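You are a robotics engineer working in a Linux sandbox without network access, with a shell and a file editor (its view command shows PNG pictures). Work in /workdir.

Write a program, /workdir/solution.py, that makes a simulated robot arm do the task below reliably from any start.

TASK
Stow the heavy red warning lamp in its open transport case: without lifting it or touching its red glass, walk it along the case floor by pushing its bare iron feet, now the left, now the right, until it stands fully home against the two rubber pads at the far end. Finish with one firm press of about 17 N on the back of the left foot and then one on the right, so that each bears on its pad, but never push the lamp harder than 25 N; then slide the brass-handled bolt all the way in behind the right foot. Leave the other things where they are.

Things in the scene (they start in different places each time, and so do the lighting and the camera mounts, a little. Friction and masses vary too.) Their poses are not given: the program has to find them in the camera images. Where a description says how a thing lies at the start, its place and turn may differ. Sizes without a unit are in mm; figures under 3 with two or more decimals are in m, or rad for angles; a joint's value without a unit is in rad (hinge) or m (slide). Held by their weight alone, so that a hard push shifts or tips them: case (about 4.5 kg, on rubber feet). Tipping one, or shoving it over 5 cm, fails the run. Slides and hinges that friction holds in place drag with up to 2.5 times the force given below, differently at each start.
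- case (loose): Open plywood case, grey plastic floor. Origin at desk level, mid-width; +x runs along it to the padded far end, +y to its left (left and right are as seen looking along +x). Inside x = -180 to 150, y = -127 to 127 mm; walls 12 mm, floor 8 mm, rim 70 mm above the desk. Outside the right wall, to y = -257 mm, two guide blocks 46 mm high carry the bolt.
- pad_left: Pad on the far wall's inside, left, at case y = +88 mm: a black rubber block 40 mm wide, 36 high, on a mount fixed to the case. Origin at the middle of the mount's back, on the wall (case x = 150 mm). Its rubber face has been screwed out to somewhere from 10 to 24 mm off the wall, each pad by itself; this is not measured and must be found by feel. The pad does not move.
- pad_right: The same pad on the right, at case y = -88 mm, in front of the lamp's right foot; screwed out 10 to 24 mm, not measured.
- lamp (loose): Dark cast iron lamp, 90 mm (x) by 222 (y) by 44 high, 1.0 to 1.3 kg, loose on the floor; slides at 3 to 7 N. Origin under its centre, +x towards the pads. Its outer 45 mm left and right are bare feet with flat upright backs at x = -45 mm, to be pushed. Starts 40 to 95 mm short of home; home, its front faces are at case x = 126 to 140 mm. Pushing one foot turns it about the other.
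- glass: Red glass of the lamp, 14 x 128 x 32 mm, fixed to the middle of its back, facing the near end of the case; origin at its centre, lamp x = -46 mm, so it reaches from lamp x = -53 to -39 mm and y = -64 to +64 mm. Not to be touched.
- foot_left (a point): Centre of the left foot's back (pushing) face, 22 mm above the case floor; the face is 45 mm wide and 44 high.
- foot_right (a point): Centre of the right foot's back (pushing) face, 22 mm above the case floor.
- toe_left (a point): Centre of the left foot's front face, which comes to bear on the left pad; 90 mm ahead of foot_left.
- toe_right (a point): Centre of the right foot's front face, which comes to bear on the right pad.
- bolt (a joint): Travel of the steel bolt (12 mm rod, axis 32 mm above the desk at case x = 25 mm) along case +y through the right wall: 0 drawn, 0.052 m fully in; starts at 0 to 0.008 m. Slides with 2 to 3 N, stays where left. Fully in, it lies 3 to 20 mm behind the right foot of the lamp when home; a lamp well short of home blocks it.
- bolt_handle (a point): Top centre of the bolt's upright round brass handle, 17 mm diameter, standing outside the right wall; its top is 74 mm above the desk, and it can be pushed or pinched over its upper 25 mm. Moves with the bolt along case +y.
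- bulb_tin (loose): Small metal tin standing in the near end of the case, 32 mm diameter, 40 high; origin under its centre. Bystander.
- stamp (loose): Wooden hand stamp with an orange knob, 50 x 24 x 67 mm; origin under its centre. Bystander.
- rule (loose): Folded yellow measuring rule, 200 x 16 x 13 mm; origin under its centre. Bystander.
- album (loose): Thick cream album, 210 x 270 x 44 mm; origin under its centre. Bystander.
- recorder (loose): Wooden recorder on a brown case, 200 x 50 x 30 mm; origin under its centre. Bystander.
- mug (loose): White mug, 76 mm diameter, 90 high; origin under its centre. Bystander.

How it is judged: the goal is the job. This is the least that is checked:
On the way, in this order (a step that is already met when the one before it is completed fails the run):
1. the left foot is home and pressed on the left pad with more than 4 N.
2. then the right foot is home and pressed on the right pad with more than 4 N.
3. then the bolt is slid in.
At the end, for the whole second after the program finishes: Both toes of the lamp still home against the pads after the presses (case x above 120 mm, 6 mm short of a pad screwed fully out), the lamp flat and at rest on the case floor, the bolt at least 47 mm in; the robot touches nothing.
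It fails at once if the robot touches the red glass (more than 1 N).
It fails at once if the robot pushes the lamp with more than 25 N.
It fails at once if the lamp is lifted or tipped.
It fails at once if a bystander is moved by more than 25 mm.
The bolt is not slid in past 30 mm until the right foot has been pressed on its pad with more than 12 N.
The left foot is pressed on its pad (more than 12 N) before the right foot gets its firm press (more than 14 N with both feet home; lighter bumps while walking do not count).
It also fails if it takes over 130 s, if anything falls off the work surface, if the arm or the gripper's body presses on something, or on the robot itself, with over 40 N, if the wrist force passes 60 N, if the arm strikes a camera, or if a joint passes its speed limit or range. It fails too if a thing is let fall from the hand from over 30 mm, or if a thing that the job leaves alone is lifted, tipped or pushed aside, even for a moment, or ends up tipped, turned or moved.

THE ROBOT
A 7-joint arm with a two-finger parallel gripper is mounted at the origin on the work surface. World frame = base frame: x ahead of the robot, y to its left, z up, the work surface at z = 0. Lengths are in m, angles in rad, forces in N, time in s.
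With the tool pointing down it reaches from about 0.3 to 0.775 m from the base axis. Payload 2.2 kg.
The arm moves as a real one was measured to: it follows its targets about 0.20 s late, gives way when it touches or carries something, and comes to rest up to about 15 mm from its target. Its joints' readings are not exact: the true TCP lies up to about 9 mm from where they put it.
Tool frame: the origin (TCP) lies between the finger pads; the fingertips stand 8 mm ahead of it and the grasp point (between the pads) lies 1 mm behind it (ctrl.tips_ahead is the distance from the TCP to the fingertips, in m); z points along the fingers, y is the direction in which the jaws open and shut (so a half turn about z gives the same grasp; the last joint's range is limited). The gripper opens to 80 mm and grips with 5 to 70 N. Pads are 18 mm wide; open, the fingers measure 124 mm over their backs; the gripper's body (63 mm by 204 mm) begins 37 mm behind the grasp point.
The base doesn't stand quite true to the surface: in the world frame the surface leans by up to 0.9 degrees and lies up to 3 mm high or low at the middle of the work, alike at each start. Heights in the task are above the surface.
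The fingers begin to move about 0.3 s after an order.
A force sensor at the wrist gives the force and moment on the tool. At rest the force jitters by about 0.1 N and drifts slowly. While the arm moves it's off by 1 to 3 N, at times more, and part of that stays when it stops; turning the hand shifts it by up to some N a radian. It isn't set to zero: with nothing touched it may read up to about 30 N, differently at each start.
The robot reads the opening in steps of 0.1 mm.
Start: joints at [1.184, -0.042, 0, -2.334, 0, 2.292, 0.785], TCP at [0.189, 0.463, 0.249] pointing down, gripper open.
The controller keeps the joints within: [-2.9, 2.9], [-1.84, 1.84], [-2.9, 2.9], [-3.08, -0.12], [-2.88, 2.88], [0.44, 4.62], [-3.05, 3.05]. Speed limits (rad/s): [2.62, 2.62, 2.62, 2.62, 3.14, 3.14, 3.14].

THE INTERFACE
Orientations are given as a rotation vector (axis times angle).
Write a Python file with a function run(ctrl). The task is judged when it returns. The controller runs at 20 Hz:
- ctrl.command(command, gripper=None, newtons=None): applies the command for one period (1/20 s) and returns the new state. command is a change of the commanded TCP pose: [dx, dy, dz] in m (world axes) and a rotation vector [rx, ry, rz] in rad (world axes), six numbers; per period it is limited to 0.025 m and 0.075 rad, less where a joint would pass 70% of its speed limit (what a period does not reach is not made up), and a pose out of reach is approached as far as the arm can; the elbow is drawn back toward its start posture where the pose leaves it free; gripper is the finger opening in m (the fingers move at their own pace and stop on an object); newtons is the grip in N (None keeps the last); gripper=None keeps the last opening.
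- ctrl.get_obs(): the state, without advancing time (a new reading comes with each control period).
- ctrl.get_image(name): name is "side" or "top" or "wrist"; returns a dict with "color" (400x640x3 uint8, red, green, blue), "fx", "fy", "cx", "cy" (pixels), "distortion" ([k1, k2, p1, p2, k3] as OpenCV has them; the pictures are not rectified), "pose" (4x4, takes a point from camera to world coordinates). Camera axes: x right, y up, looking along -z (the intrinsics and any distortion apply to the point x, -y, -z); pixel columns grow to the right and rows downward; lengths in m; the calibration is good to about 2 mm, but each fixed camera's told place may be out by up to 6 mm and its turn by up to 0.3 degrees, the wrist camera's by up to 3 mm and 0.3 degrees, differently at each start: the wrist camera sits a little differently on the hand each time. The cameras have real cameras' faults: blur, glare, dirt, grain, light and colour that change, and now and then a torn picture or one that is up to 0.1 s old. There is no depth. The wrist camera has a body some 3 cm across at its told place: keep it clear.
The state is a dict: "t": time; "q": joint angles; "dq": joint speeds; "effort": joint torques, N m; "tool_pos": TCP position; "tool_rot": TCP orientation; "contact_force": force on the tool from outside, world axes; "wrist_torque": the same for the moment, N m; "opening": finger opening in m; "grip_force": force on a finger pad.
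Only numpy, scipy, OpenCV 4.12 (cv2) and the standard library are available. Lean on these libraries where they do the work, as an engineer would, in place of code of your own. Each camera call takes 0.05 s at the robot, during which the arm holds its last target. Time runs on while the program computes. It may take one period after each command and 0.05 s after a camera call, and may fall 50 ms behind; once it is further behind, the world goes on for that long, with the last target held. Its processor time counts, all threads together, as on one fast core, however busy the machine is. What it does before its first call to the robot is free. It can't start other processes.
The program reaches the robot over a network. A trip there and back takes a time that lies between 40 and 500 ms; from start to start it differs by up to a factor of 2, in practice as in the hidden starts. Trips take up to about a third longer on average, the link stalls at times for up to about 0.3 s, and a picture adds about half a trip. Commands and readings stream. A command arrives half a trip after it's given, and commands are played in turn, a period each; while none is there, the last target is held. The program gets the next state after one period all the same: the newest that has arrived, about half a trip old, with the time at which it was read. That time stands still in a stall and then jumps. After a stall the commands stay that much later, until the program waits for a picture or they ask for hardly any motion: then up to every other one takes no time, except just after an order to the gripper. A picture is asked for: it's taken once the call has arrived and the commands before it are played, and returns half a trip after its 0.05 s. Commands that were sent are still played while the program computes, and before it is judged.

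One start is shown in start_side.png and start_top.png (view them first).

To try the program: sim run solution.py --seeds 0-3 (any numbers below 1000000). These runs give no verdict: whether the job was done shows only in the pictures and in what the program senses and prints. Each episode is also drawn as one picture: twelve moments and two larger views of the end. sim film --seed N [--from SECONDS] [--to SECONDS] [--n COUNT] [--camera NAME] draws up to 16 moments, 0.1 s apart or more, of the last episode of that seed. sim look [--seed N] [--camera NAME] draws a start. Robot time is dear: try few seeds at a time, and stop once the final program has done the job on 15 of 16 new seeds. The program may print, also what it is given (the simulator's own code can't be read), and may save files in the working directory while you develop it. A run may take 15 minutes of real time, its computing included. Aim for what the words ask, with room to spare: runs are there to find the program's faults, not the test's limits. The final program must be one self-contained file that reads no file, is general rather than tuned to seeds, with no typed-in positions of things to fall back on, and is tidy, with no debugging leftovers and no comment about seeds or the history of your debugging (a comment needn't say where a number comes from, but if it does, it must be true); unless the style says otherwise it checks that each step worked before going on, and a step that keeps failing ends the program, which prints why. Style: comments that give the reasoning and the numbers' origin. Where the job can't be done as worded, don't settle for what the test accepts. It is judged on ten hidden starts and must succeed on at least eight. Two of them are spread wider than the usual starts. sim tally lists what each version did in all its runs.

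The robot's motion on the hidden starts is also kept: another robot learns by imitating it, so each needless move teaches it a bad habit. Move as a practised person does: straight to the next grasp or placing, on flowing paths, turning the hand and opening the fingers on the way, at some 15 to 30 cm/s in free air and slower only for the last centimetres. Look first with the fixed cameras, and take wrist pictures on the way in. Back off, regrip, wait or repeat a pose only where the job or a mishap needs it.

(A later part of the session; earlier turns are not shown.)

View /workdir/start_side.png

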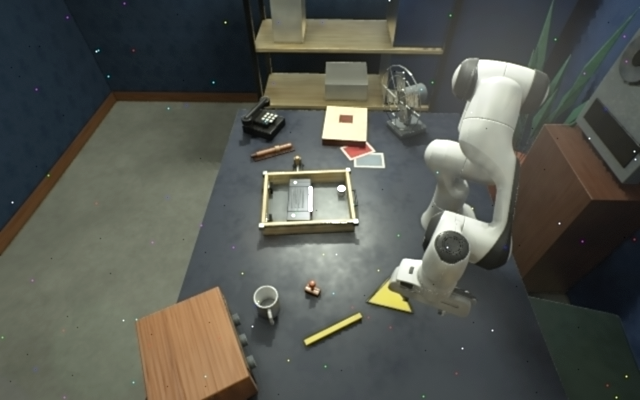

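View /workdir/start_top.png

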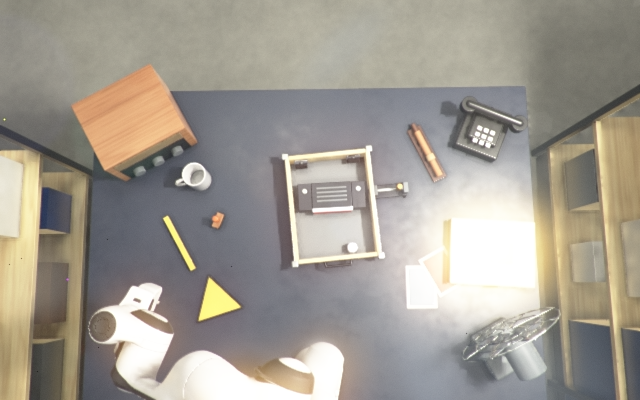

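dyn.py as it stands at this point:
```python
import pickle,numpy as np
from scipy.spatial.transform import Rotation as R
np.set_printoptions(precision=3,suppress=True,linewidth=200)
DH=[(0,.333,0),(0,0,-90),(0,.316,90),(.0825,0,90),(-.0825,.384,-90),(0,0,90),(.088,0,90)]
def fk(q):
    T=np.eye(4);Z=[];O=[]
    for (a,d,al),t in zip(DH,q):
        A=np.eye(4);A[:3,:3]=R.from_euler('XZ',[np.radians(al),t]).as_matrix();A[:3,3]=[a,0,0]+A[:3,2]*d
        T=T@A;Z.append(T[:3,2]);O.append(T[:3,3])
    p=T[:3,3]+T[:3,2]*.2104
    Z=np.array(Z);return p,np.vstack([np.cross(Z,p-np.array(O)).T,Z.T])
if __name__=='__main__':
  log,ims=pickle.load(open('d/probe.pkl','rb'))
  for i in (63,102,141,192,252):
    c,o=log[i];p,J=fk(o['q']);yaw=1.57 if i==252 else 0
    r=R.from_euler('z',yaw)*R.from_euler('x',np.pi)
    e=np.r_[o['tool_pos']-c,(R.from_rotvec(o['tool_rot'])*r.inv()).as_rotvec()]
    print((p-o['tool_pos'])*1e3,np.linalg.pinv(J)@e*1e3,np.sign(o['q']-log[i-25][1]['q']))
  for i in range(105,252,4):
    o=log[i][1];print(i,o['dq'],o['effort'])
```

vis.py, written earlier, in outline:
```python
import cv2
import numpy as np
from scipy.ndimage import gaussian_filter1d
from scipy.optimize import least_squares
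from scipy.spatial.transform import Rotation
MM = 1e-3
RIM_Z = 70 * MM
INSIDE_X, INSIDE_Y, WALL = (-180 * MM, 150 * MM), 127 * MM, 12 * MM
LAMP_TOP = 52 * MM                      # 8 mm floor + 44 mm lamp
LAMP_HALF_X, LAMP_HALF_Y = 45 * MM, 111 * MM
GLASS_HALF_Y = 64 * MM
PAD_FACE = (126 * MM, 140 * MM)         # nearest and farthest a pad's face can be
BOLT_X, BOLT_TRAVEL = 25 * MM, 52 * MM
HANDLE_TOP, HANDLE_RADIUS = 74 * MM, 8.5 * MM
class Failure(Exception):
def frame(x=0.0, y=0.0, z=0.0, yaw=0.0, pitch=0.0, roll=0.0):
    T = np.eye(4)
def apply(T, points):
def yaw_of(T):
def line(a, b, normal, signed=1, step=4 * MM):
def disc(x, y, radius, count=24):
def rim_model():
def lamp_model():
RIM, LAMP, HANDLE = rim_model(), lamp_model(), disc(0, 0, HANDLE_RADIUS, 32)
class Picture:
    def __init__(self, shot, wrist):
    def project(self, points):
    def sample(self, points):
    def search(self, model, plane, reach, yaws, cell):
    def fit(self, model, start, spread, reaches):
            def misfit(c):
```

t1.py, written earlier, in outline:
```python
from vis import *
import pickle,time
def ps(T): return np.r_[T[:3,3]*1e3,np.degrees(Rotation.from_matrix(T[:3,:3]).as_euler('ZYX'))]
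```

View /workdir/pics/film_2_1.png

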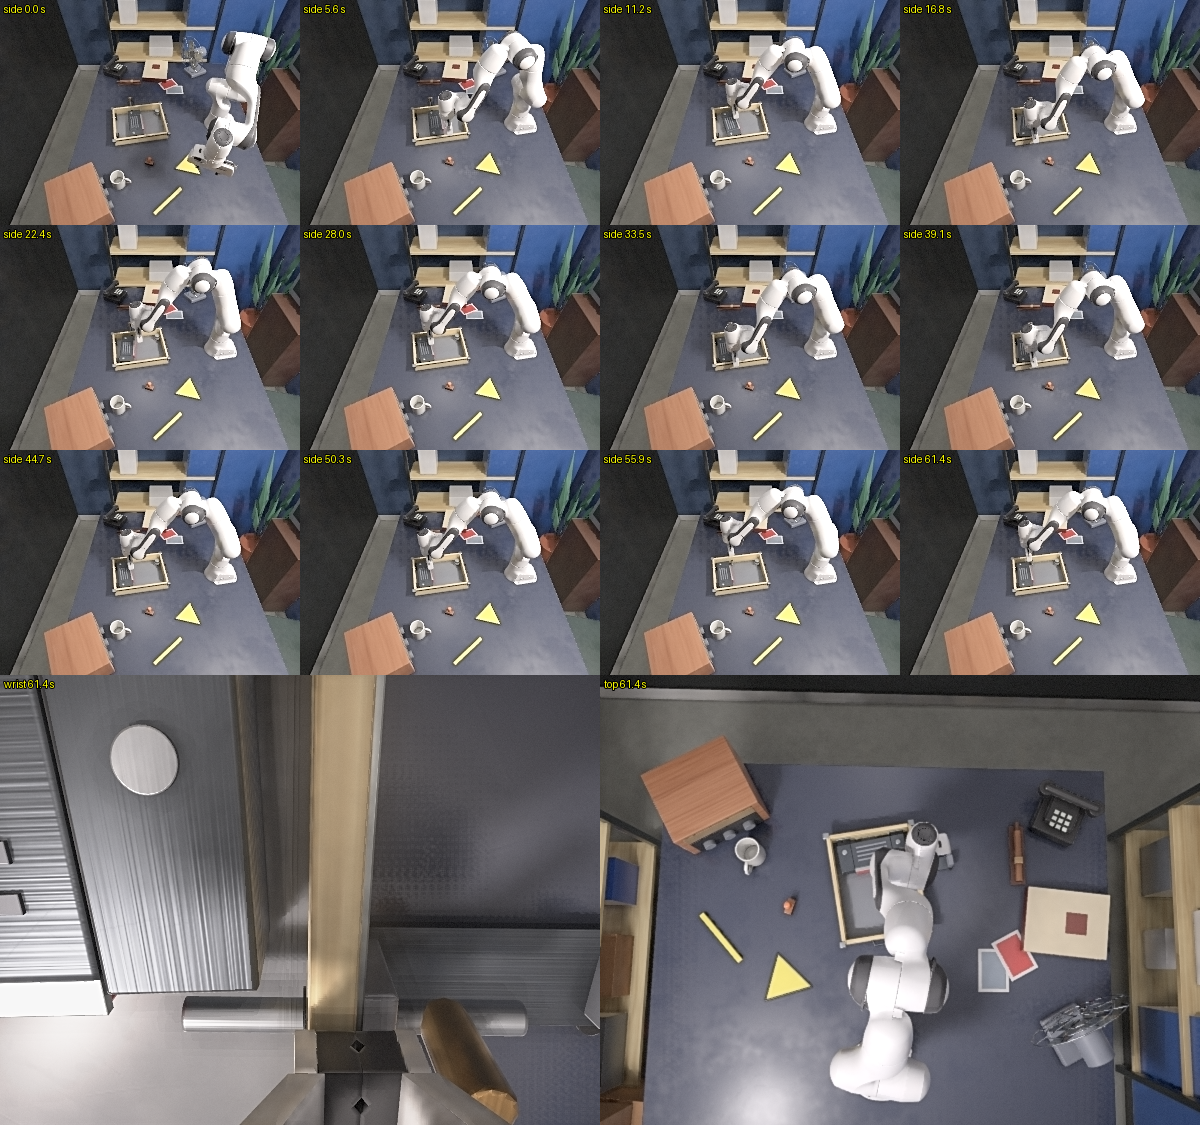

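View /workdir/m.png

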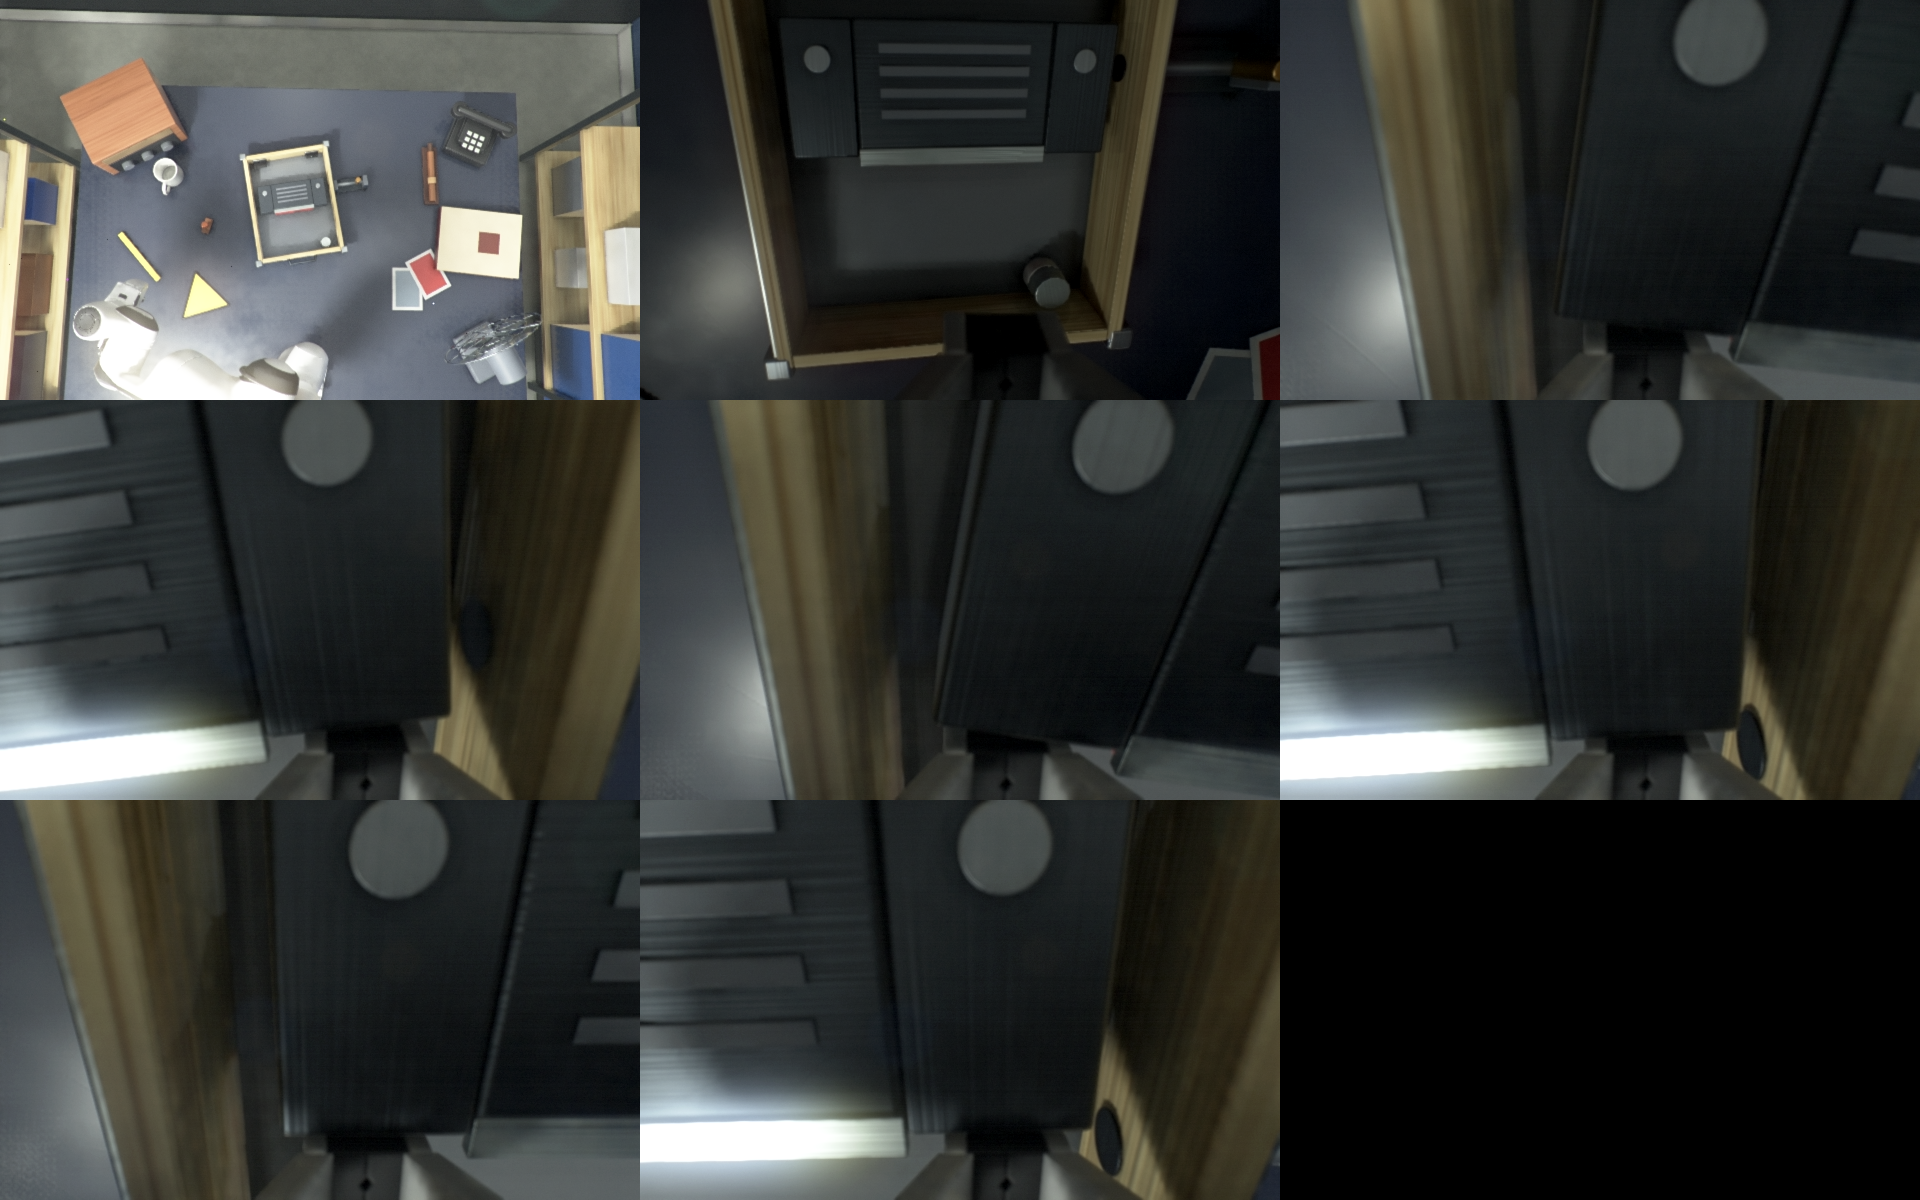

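```bash
cd /workdir; cat > fit.py <<'E'
import pickle,sys,glob,numpy as np
from dyn import fk,R
from scipy.optimize import least_squares
np.set_printoptions(precision=2,suppress=True,linewidth=200)
log,ims=pickle.load(open('d/run_29584_2394.pkl','rb'))
o0=ims[0][2];p=np.array(o0['tool_pos']);r=R.from_rotvec(o0['tool_rot']);P=[];Rs=[]
for l in log:
    p=p+l['c'][:3];r=R.from_rotvec(l['c'][3:])*r;P.append(p);Rs.append(r)
P=np.array(P)
def E(i,j): o=log[i]['o'];return np.r_[P[j]-o['tool_pos'],(Rs[j]*R.from_rotvec(o['tool_rot']).inv()).as_rotvec()]
Kq=np.diag([40,30,50,25,35,25,10.])
for a,b in((275,345),(620,737),(815,927)):
    J=fk(log[b]['o']['q'])[1];dF=log[a]['o']['contact_force']-log[b]['o']['contact_force']
    print('dF',dF,'de',(E(b,b-10)-E(a,a-10))*1e3)
    for kx in(400,750):
      K=J.T@np.diag([kx]*3+[15]*3)@J+Kq;C=J@np.linalg.inv(K)@J.T
      print(kx,C[:,:3]@dF*1e3)
print(C*1e3)
E
python3 fit.py
```

```text
dF [ 2.86 -0.04  0.99] de [  6.99   0.75   4.14   6.29 -17.35  -1.1 ]
400 [ 4.96 -0.32  2.98  1.47 -9.65 -0.85]
750 [ 3.03 -0.14  1.57  0.91 -5.81 -0.49]
dF [10.03  0.8   3.9 ] de [ 22.39   2.75  13.13  16.98 -55.04  -4.1 ]
400 [ 17.33   0.86  11.24   6.17 -35.5   -1.67]
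750 [ 10.62   0.64   5.96   3.79 -21.42  -0.98]
dF [8.9  2.26 2.23] de [ 19.16   4.23  11.16  -4.22 -48.53   0.4 ]
400 [ 14.53   5.26   7.84   0.21 -30.     3.66]
750 [  9.07   2.94   3.98  -0.03 -18.47   2.12]
[[ 0.97  0.03  0.18 -0.14 -1.93  0.09]
 [ 0.03  1.22 -0.02  0.58  0.12  0.6 ]
 [ 0.18 -0.02  1.09 -0.04 -0.71 -0.  ]
 [-0.14  0.58 -0.04 10.11  0.32 -2.54]
 [-1.93  0.12 -0.71  0.32 14.35  0.66]
 [ 0.09  0.6  -0.   -2.54  0.66 43.51]]
```

```bash
cd /workdir; cat > fit.py <<'E'
import pickle,sys,glob,numpy as np
from dyn import fk,R
from scipy.optimize import least_squares
np.set_printoptions(precision=2,suppress=True,linewidth=200)
log,ims=pickle.load(open(sys.argv[1],'rb'))
o0=ims[0][2];p=np.array(o0['tool_pos']);r=R.from_rotvec(o0['tool_rot']);P=[];Rs=[]
for l in log:
    p=p+l['c'][:3];r=R.from_rotvec(l['c'][3:])*r;P.append(p);Rs.append(r)
P=np.array(P);N=len(log)
r0=Rs[100].inv()
cmd=np.c_[P,[(x*r0).as_rotvec() for x in Rs]]
obs=np.array([np.r_[l['o']['tool_pos'],(R.from_rotvec(l['o']['tool_rot'])*r0).as_rotvec()] for l in log])
q=np.array([l['o']['q'] for l in log]);dq=np.array([l['o']['dq'] for l in log])
J=np.array([fk(x)[1] for x in q]);F=np.array([l['zero']-l['o']['contact_force'] for l in log])
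from scipy.ndimage import uniform_filter1d
F=uniform_filter1d(F,3,axis=0)
ok=np.ones(N,bool);ok[:90]=0;ok[int(sys.argv[2]):]=0
for im in ims: ok[im[3]:im[3]+14]=0
V=np.einsum('nij,nj->ni',J,dq);ok&=np.linalg.norm(V[:,:3],axis=1)<.08
def model(x):
    kx,kr,Kq,f,d,tau,w=x[0],x[1],x[2:9],x[9:16],x[16],x[17],x[18]
    z=np.zeros((N,7))
    for i in range(1,N): z[i]=np.clip(z[i-1]+(q[i]-q[i-1])/w,-1,1)
    K=np.einsum('nji,j,njk->nik',J,[kx]*3+[kr]*3,J)+np.diag(Kq)
    t=z*f+np.einsum('nji,nj->ni',J[:,:3],F)
    e=np.einsum('nij,nj->ni',J,np.linalg.solve(K,t[...,None])[...,0])
    c=np.stack([np.interp(np.arange(N)-d,np.arange(N),a) for a in cmd.T],1)
    return c-obs-tau*V,e
x0=np.r_[400,15,40,30,50,25,35,25,10,[.6]*7,8,.12,.002]
W=np.r_[[1e3]*3,[200]*3]
def res(x):
    a,b=model(x);return np.r_[((a-b)*W)[ok].ravel(),(x-x0)/x0*3]
s=least_squares(res,x0,x_scale=x0,loss='soft_l1',f_scale=2,diff_step=1e-2);print(s.x,s.x[-1])
a,b=model(s.x);print((a*W)[ok].std(0),((a-b)*W)[ok].std(0),((a-b)*W)[ok].mean(0))
for i in list(range(90,260,6))+list(range(955,975,2)): print(i,ok[i],a[i,:3]*1e3,b[i,:3]*1e3)
E
python3 fit.py d/run_29584_2394.pkl 973
```

```text
[427.7  -18.48  19.75  41.75  42.99  11.53  95.36  38.47   7.18   0.4    0.85   0.82   0.67   0.55   0.37  -0.02  10.52   0.08   0.  ] 1.228871242169201e-05
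[11.38  3.36  4.15  2.21  4.55  0.71] [1.5  1.09 1.26 0.89 0.79 0.69] [ 0.03  0.38  0.12  0.07 -0.15 -0.5 ]
90 False [ 4.92 -1.84  1.29] [ 1.16 -0.65  0.4 ]
96 True [8.17 4.05 1.  ] [ 6.97  2.5  -0.24]
102 True [ 2.95  1.78 -3.51] [ 4.52  0.64 -2.01]
108 False [-6.54 -4.05 -2.1 ] [ 5.94  1.18 -3.39]
114 False [ 4.96  1.76 -2.78] [ 5.15  1.47 -3.55]
120 False [ 2.88  1.56 -2.54] [-1.56  0.02 -2.94]
126 True [-8.1  -0.15  8.94] [-3.72 -1.26  4.  ]
132 False [-9.18  4.65  5.22] [-3.79 -5.14  2.44]
138 False [-7.14  9.35  6.68] [-1.35 -3.58  5.83]
144 False [-4.29 12.67  5.47] [-2.16  0.14  4.36]
150 True [ 0.35  3.56 -4.53] [-2.06  1.8  -4.59]
156 True [ 7.81 -1.42 -0.82] [ 4.88 -0.54 -3.31]
162 True [ 2.5  -0.02 -3.53] [ 2.85  1.04 -4.37]
168 True [ 5.67  0.66 -3.21] [ 3.93  1.22 -5.44]
174 True [ 6.46  1.02 -4.45] [ 3.88  2.18 -5.57]
180 False [-9.19  1.81 -2.33] [ 4.9   2.18 -5.96]
186 False [ 4.14  0.67 -3.3 ] [ 4.54  2.22 -6.07]
192 False [ 1.76  0.03 -3.35] [-0.66  1.68 -5.14]
198 True [-8.74  0.85  9.66] [-5.33  1.94  2.54]
204 False [-10.99   1.39   6.08] [-6.66  4.78 -0.69]
210 False [-7.55 -7.03  7.39] [-6.27  1.84  0.17]
216 False [ -3.22 -11.27   7.34] [-4.24 -2.6   0.81]
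222 True [ 0.49 -1.81 -2.2 ] [ 2.1   0.92 -0.75]
228 True [ 7.04  0.85 -1.05] [ 5.88  0.97 -0.2 ]
234 True [ 3.05  1.66 -3.48] [ 4.77  0.59 -2.14]
240 True [ 6.54  0.62 -3.04] [ 7.81 -0.04 -1.44]
246 True [ 6.23  0.21 -4.28] [ 6.1   0.26 -2.94]
252 True [ 7.46  0.82 -4.79] [ 7.16  1.41 -3.07]
258 True [ 7.57  0.19 -5.04] [ 6.91 -0.87 -2.93]
955 False [-6.19  2.92  0.83] [-4.17 -2.35  1.7 ]
957 False [ 0.3  12.64  0.25] [ 4.25 -0.95 -2.37]
959 False [ 4.07 14.45 -2.29] [ 4.63  1.52 -2.15]
961 False [ 7.18  5.64 -3.56] [ 4.64 -0.54 -2.21]
963 False [ 7.3   9.22 -4.08] [ 3.54 -1.86 -3.29]
965 False [ 7.82  6.32 -3.46] [ 3.51 -1.24 -3.27]
967 False [ 7.54  4.1  -1.86] [ 3.71 -1.86 -1.73]
969 False [9.19 0.76 0.06] [ 1.81 -2.27 -2.26]
971 False [ 9.77 -0.97 -1.12] [ 4.46  0.09 -1.86]
973 False [  9.49   1.84 -12.67] [ 10.36   4.42 -10.54]
```

```bash
cd /workdir; cat > ba.py <<'E'
from vis import *
import pickle
from t1 import ps
np.set_printoptions(precision=2,suppress=True,linewidth=200)
def model(g):
    rz,x0,dx,hw,hl,sz,sx,sy,sr,inn,bev=g*MM;rows=[]
    def add(r,z): rows.append(np.c_[r,np.full(len(r),z)])
    def ln(a,b,n,s,c): return np.hstack([np.linspace(a,b,2*c+1)[1::2],np.tile([*n,s],(c,1))])
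    for x in x0+dx*np.arange(4):
        for s in(1,-1):
            add(ln((x+s*hw,-.048),(x+s*hw,.048),(-s,0),1,16),rz);add(ln((x-.002,s*hl),(x+.002,s*hl),(0,-s),1,4),rz)
    for s in(1,-1):
        add(disc(sx,s*sy,sr),sz)
        add(ln((-.045+bev,s*.068),(-.045+bev,s*.109),(-1,0),0,20),0)
        add(ln((.045-bev,s*.068),(.045-bev,s*.109),(1,0),0,20),0)
        add(ln((-.043,s*(.111-bev)),(.043,s*(.111-bev)),(0,s),0,20),0)
        add(ln((-.038,s*inn),(.043,s*inn),(0,s),0,20),0)
    return np.vstack(rows)
data=[]
log,ims=pickle.load(open('d/probe.pkl','rb'))
for i in(3,6,7,9): data.append([Picture(ims[i][1],True),frame(.479,.165,.06)])
log,ims=pickle.load(open('d/run_29584_2394.pkl','rb'))
for im,(x,y,a) in zip(ims[1:],[(11,-2,-.7),(16,3,-8.5),(38,2,7.4),(62,0,-9.5),(79,2,4.4),(80,2,.7),(83,1.5,2.4)]):
    data.append([Picture(im[1],True),ims[-1][4]@frame(x*MM,y*MM,LAMP_TOP,np.radians(a))])
for d in data:
    T,_=d[0].search(LAMP,d[1],(.008,.008),np.radians(np.arange(-2,2.1)),.001);d[1],_=d[0].fit(LAMP,T,[.01,.01,.005,.05,.003,.003],[.003,.002])
g=np.array([1,-15,14,3,50,1,20,88.5,8,66,0.]);X=np.zeros((len(data),6))
for reach in(.003,.002,.002,.0015):
    M=model(g);P=M[:,[0,1,5]];N=np.c_[M[:,2:4],M[:,0]*0];obs=[]
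    for (p,T0),x in zip(data,X):
        T=T0@frame(*x);off=np.linspace(-reach,reach,41)
        pr=p.sample(apply(T,P[:,None]+off[:,None]*N[:,None]));st=off[1]-off[0]
        sl=np.gradient(gaussian_filter1d(pr,.3*MM/st,axis=1),st/MM,axis=1);sl=np.where(M[:,4:5]>0,sl,abs(sl))
        pk=np.nan_to_num(sl).argmax(1);f=np.isfinite(sl).all(1)&(np.nan_to_num(sl).max(1)>.03)&(pk>0)&(pk<40)
        seen=p.project(apply(T,P[f]+off[pk[f],None]*N[f]));at=p.project(apply(T,P[f]));al=p.project(apply(T,P[f]+np.cross(N[f],[0,0,MM])))-at
        ac=al[:,::-1]*[1,-1];ac/=(ac*(p.project(apply(T,P[f]+N[f]*MM))-at)).sum(1,keepdims=True);obs.append((f,seen,ac))
    def res(v):
        P=model(v[:11])[:,[0,1,5]];x=v[11:].reshape(-1,6)*MM*[1,1,1,10,10,10]
        return np.concatenate([(ac*(p.project(apply(T@frame(*xx),P[f]))-seen)).sum(1) for (p,T),xx,(f,seen,ac) in zip(data,x,obs)]+[x[:,4:].ravel()*30,[v[10]*3]])
    s=least_squares(res,np.r_[g,(X/MM/[1,1,1,10,10,10]).ravel()],loss='soft_l1',f_scale=.3,max_nfev=25);g=s.x[:11];X=s.x[11:].reshape(-1,6)*MM*[1,1,1,10,10,10]
    print(g,np.median(abs(s.fun)))
for (p,T),x in zip(data,X): print(ps(T@frame(*x)))
E
python3 ba.py
python3 - <<'E'
import pickle,numpy as np
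import sys;sys.path.insert(0,'/workdir')
from dyn import *
log,_=pickle.load(open('/workdir/d/run_29584_2394.pkl','rb'));q=log[700]['o']['q'].copy()
for tgt in([.4,0],[.5,0],[.6,0],[.68,0],[.45,.28],[.6,-.25]):
    for _ in range(30):
        p,J=fk(q);q=q+.5*np.linalg.pinv(J)@np.r_[np.r_[tgt,.045]-p,0,0,0]
    K=J.T@np.diag([400]*3+[5]*3)@J+np.diag([40,30,50,25,35,25,10.]);C=(J@np.linalg.inv(K)@J.T)[:3,:3]*1e3
    print(tgt,C.round(2).tolist())
E
```

```text
[  0.66 -14.75  13.93   3.06  49.87   1.24  20.07  87.94   7.94  66.7    1.55] 0.1448022152039731
[  0.5  -14.83  13.96   3.06  50.01   1.38  20.07  88.11   7.95  66.89   1.47] 0.13883921051022483
[  0.51 -14.83  13.95   3.06  50.01   1.37  20.08  88.11   7.95  66.9    1.48] 0.11981589411798102
[  0.53 -14.84  13.96   3.06  50.01   1.38  20.08  88.11   7.95  66.9    1.47] 0.14857339031974254
[479.99 164.5   62.98  -0.03  -0.92  -0.77]
[477.69 166.02  62.26   0.24  -1.59  -0.37]
[476.16 167.77  61.51   0.25  -1.7    0.55]
[480.3  162.64  61.03  -0.29  -0.59  -0.15]
[569.41  27.18  60.9    8.89  -0.64  -0.08]
[575.21  34.1   59.66   2.27  -1.07   3.83]
[595.65  34.23  60.58  17.22  -0.45   0.04]
[622.4   40.71  60.28   1.88  -2.16   5.65]
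[635.93  40.69  60.71  14.14  -0.83   0.09]
[638.46  42.43  61.65  11.11  -0.45   0.03]
[640.14  41.11  60.75  12.17  -1.09   0.13]
[0.4, 0] [[1.85, 0.0, 0.52], [0.0, 1.86, 0.0], [0.52, 0.0, 1.32]]
[0.5, 0] [[1.76, 0.0, 0.51], [0.0, 2.05, 0.0], [0.51, 0.0, 1.6]]
[0.6, 0] [[1.64, 0.0, 0.5], [0.0, 2.16, 0.0], [0.5, 0.0, 1.8]]
[0.68, 0] [[1.49, 0.0, 0.5], [0.0, 2.2, -0.0], [0.5, -0.0, 1.92]]
[0.45, 0.28] [[1.83, -0.17, 0.43], [-0.17, 1.98, 0.27], [0.43, 0.27, 1.66]]
[0.6, -0.25] [[1.65, 0.23, 0.46], [0.23, 2.09, -0.19], [0.46, -0.19, 1.88]]
```

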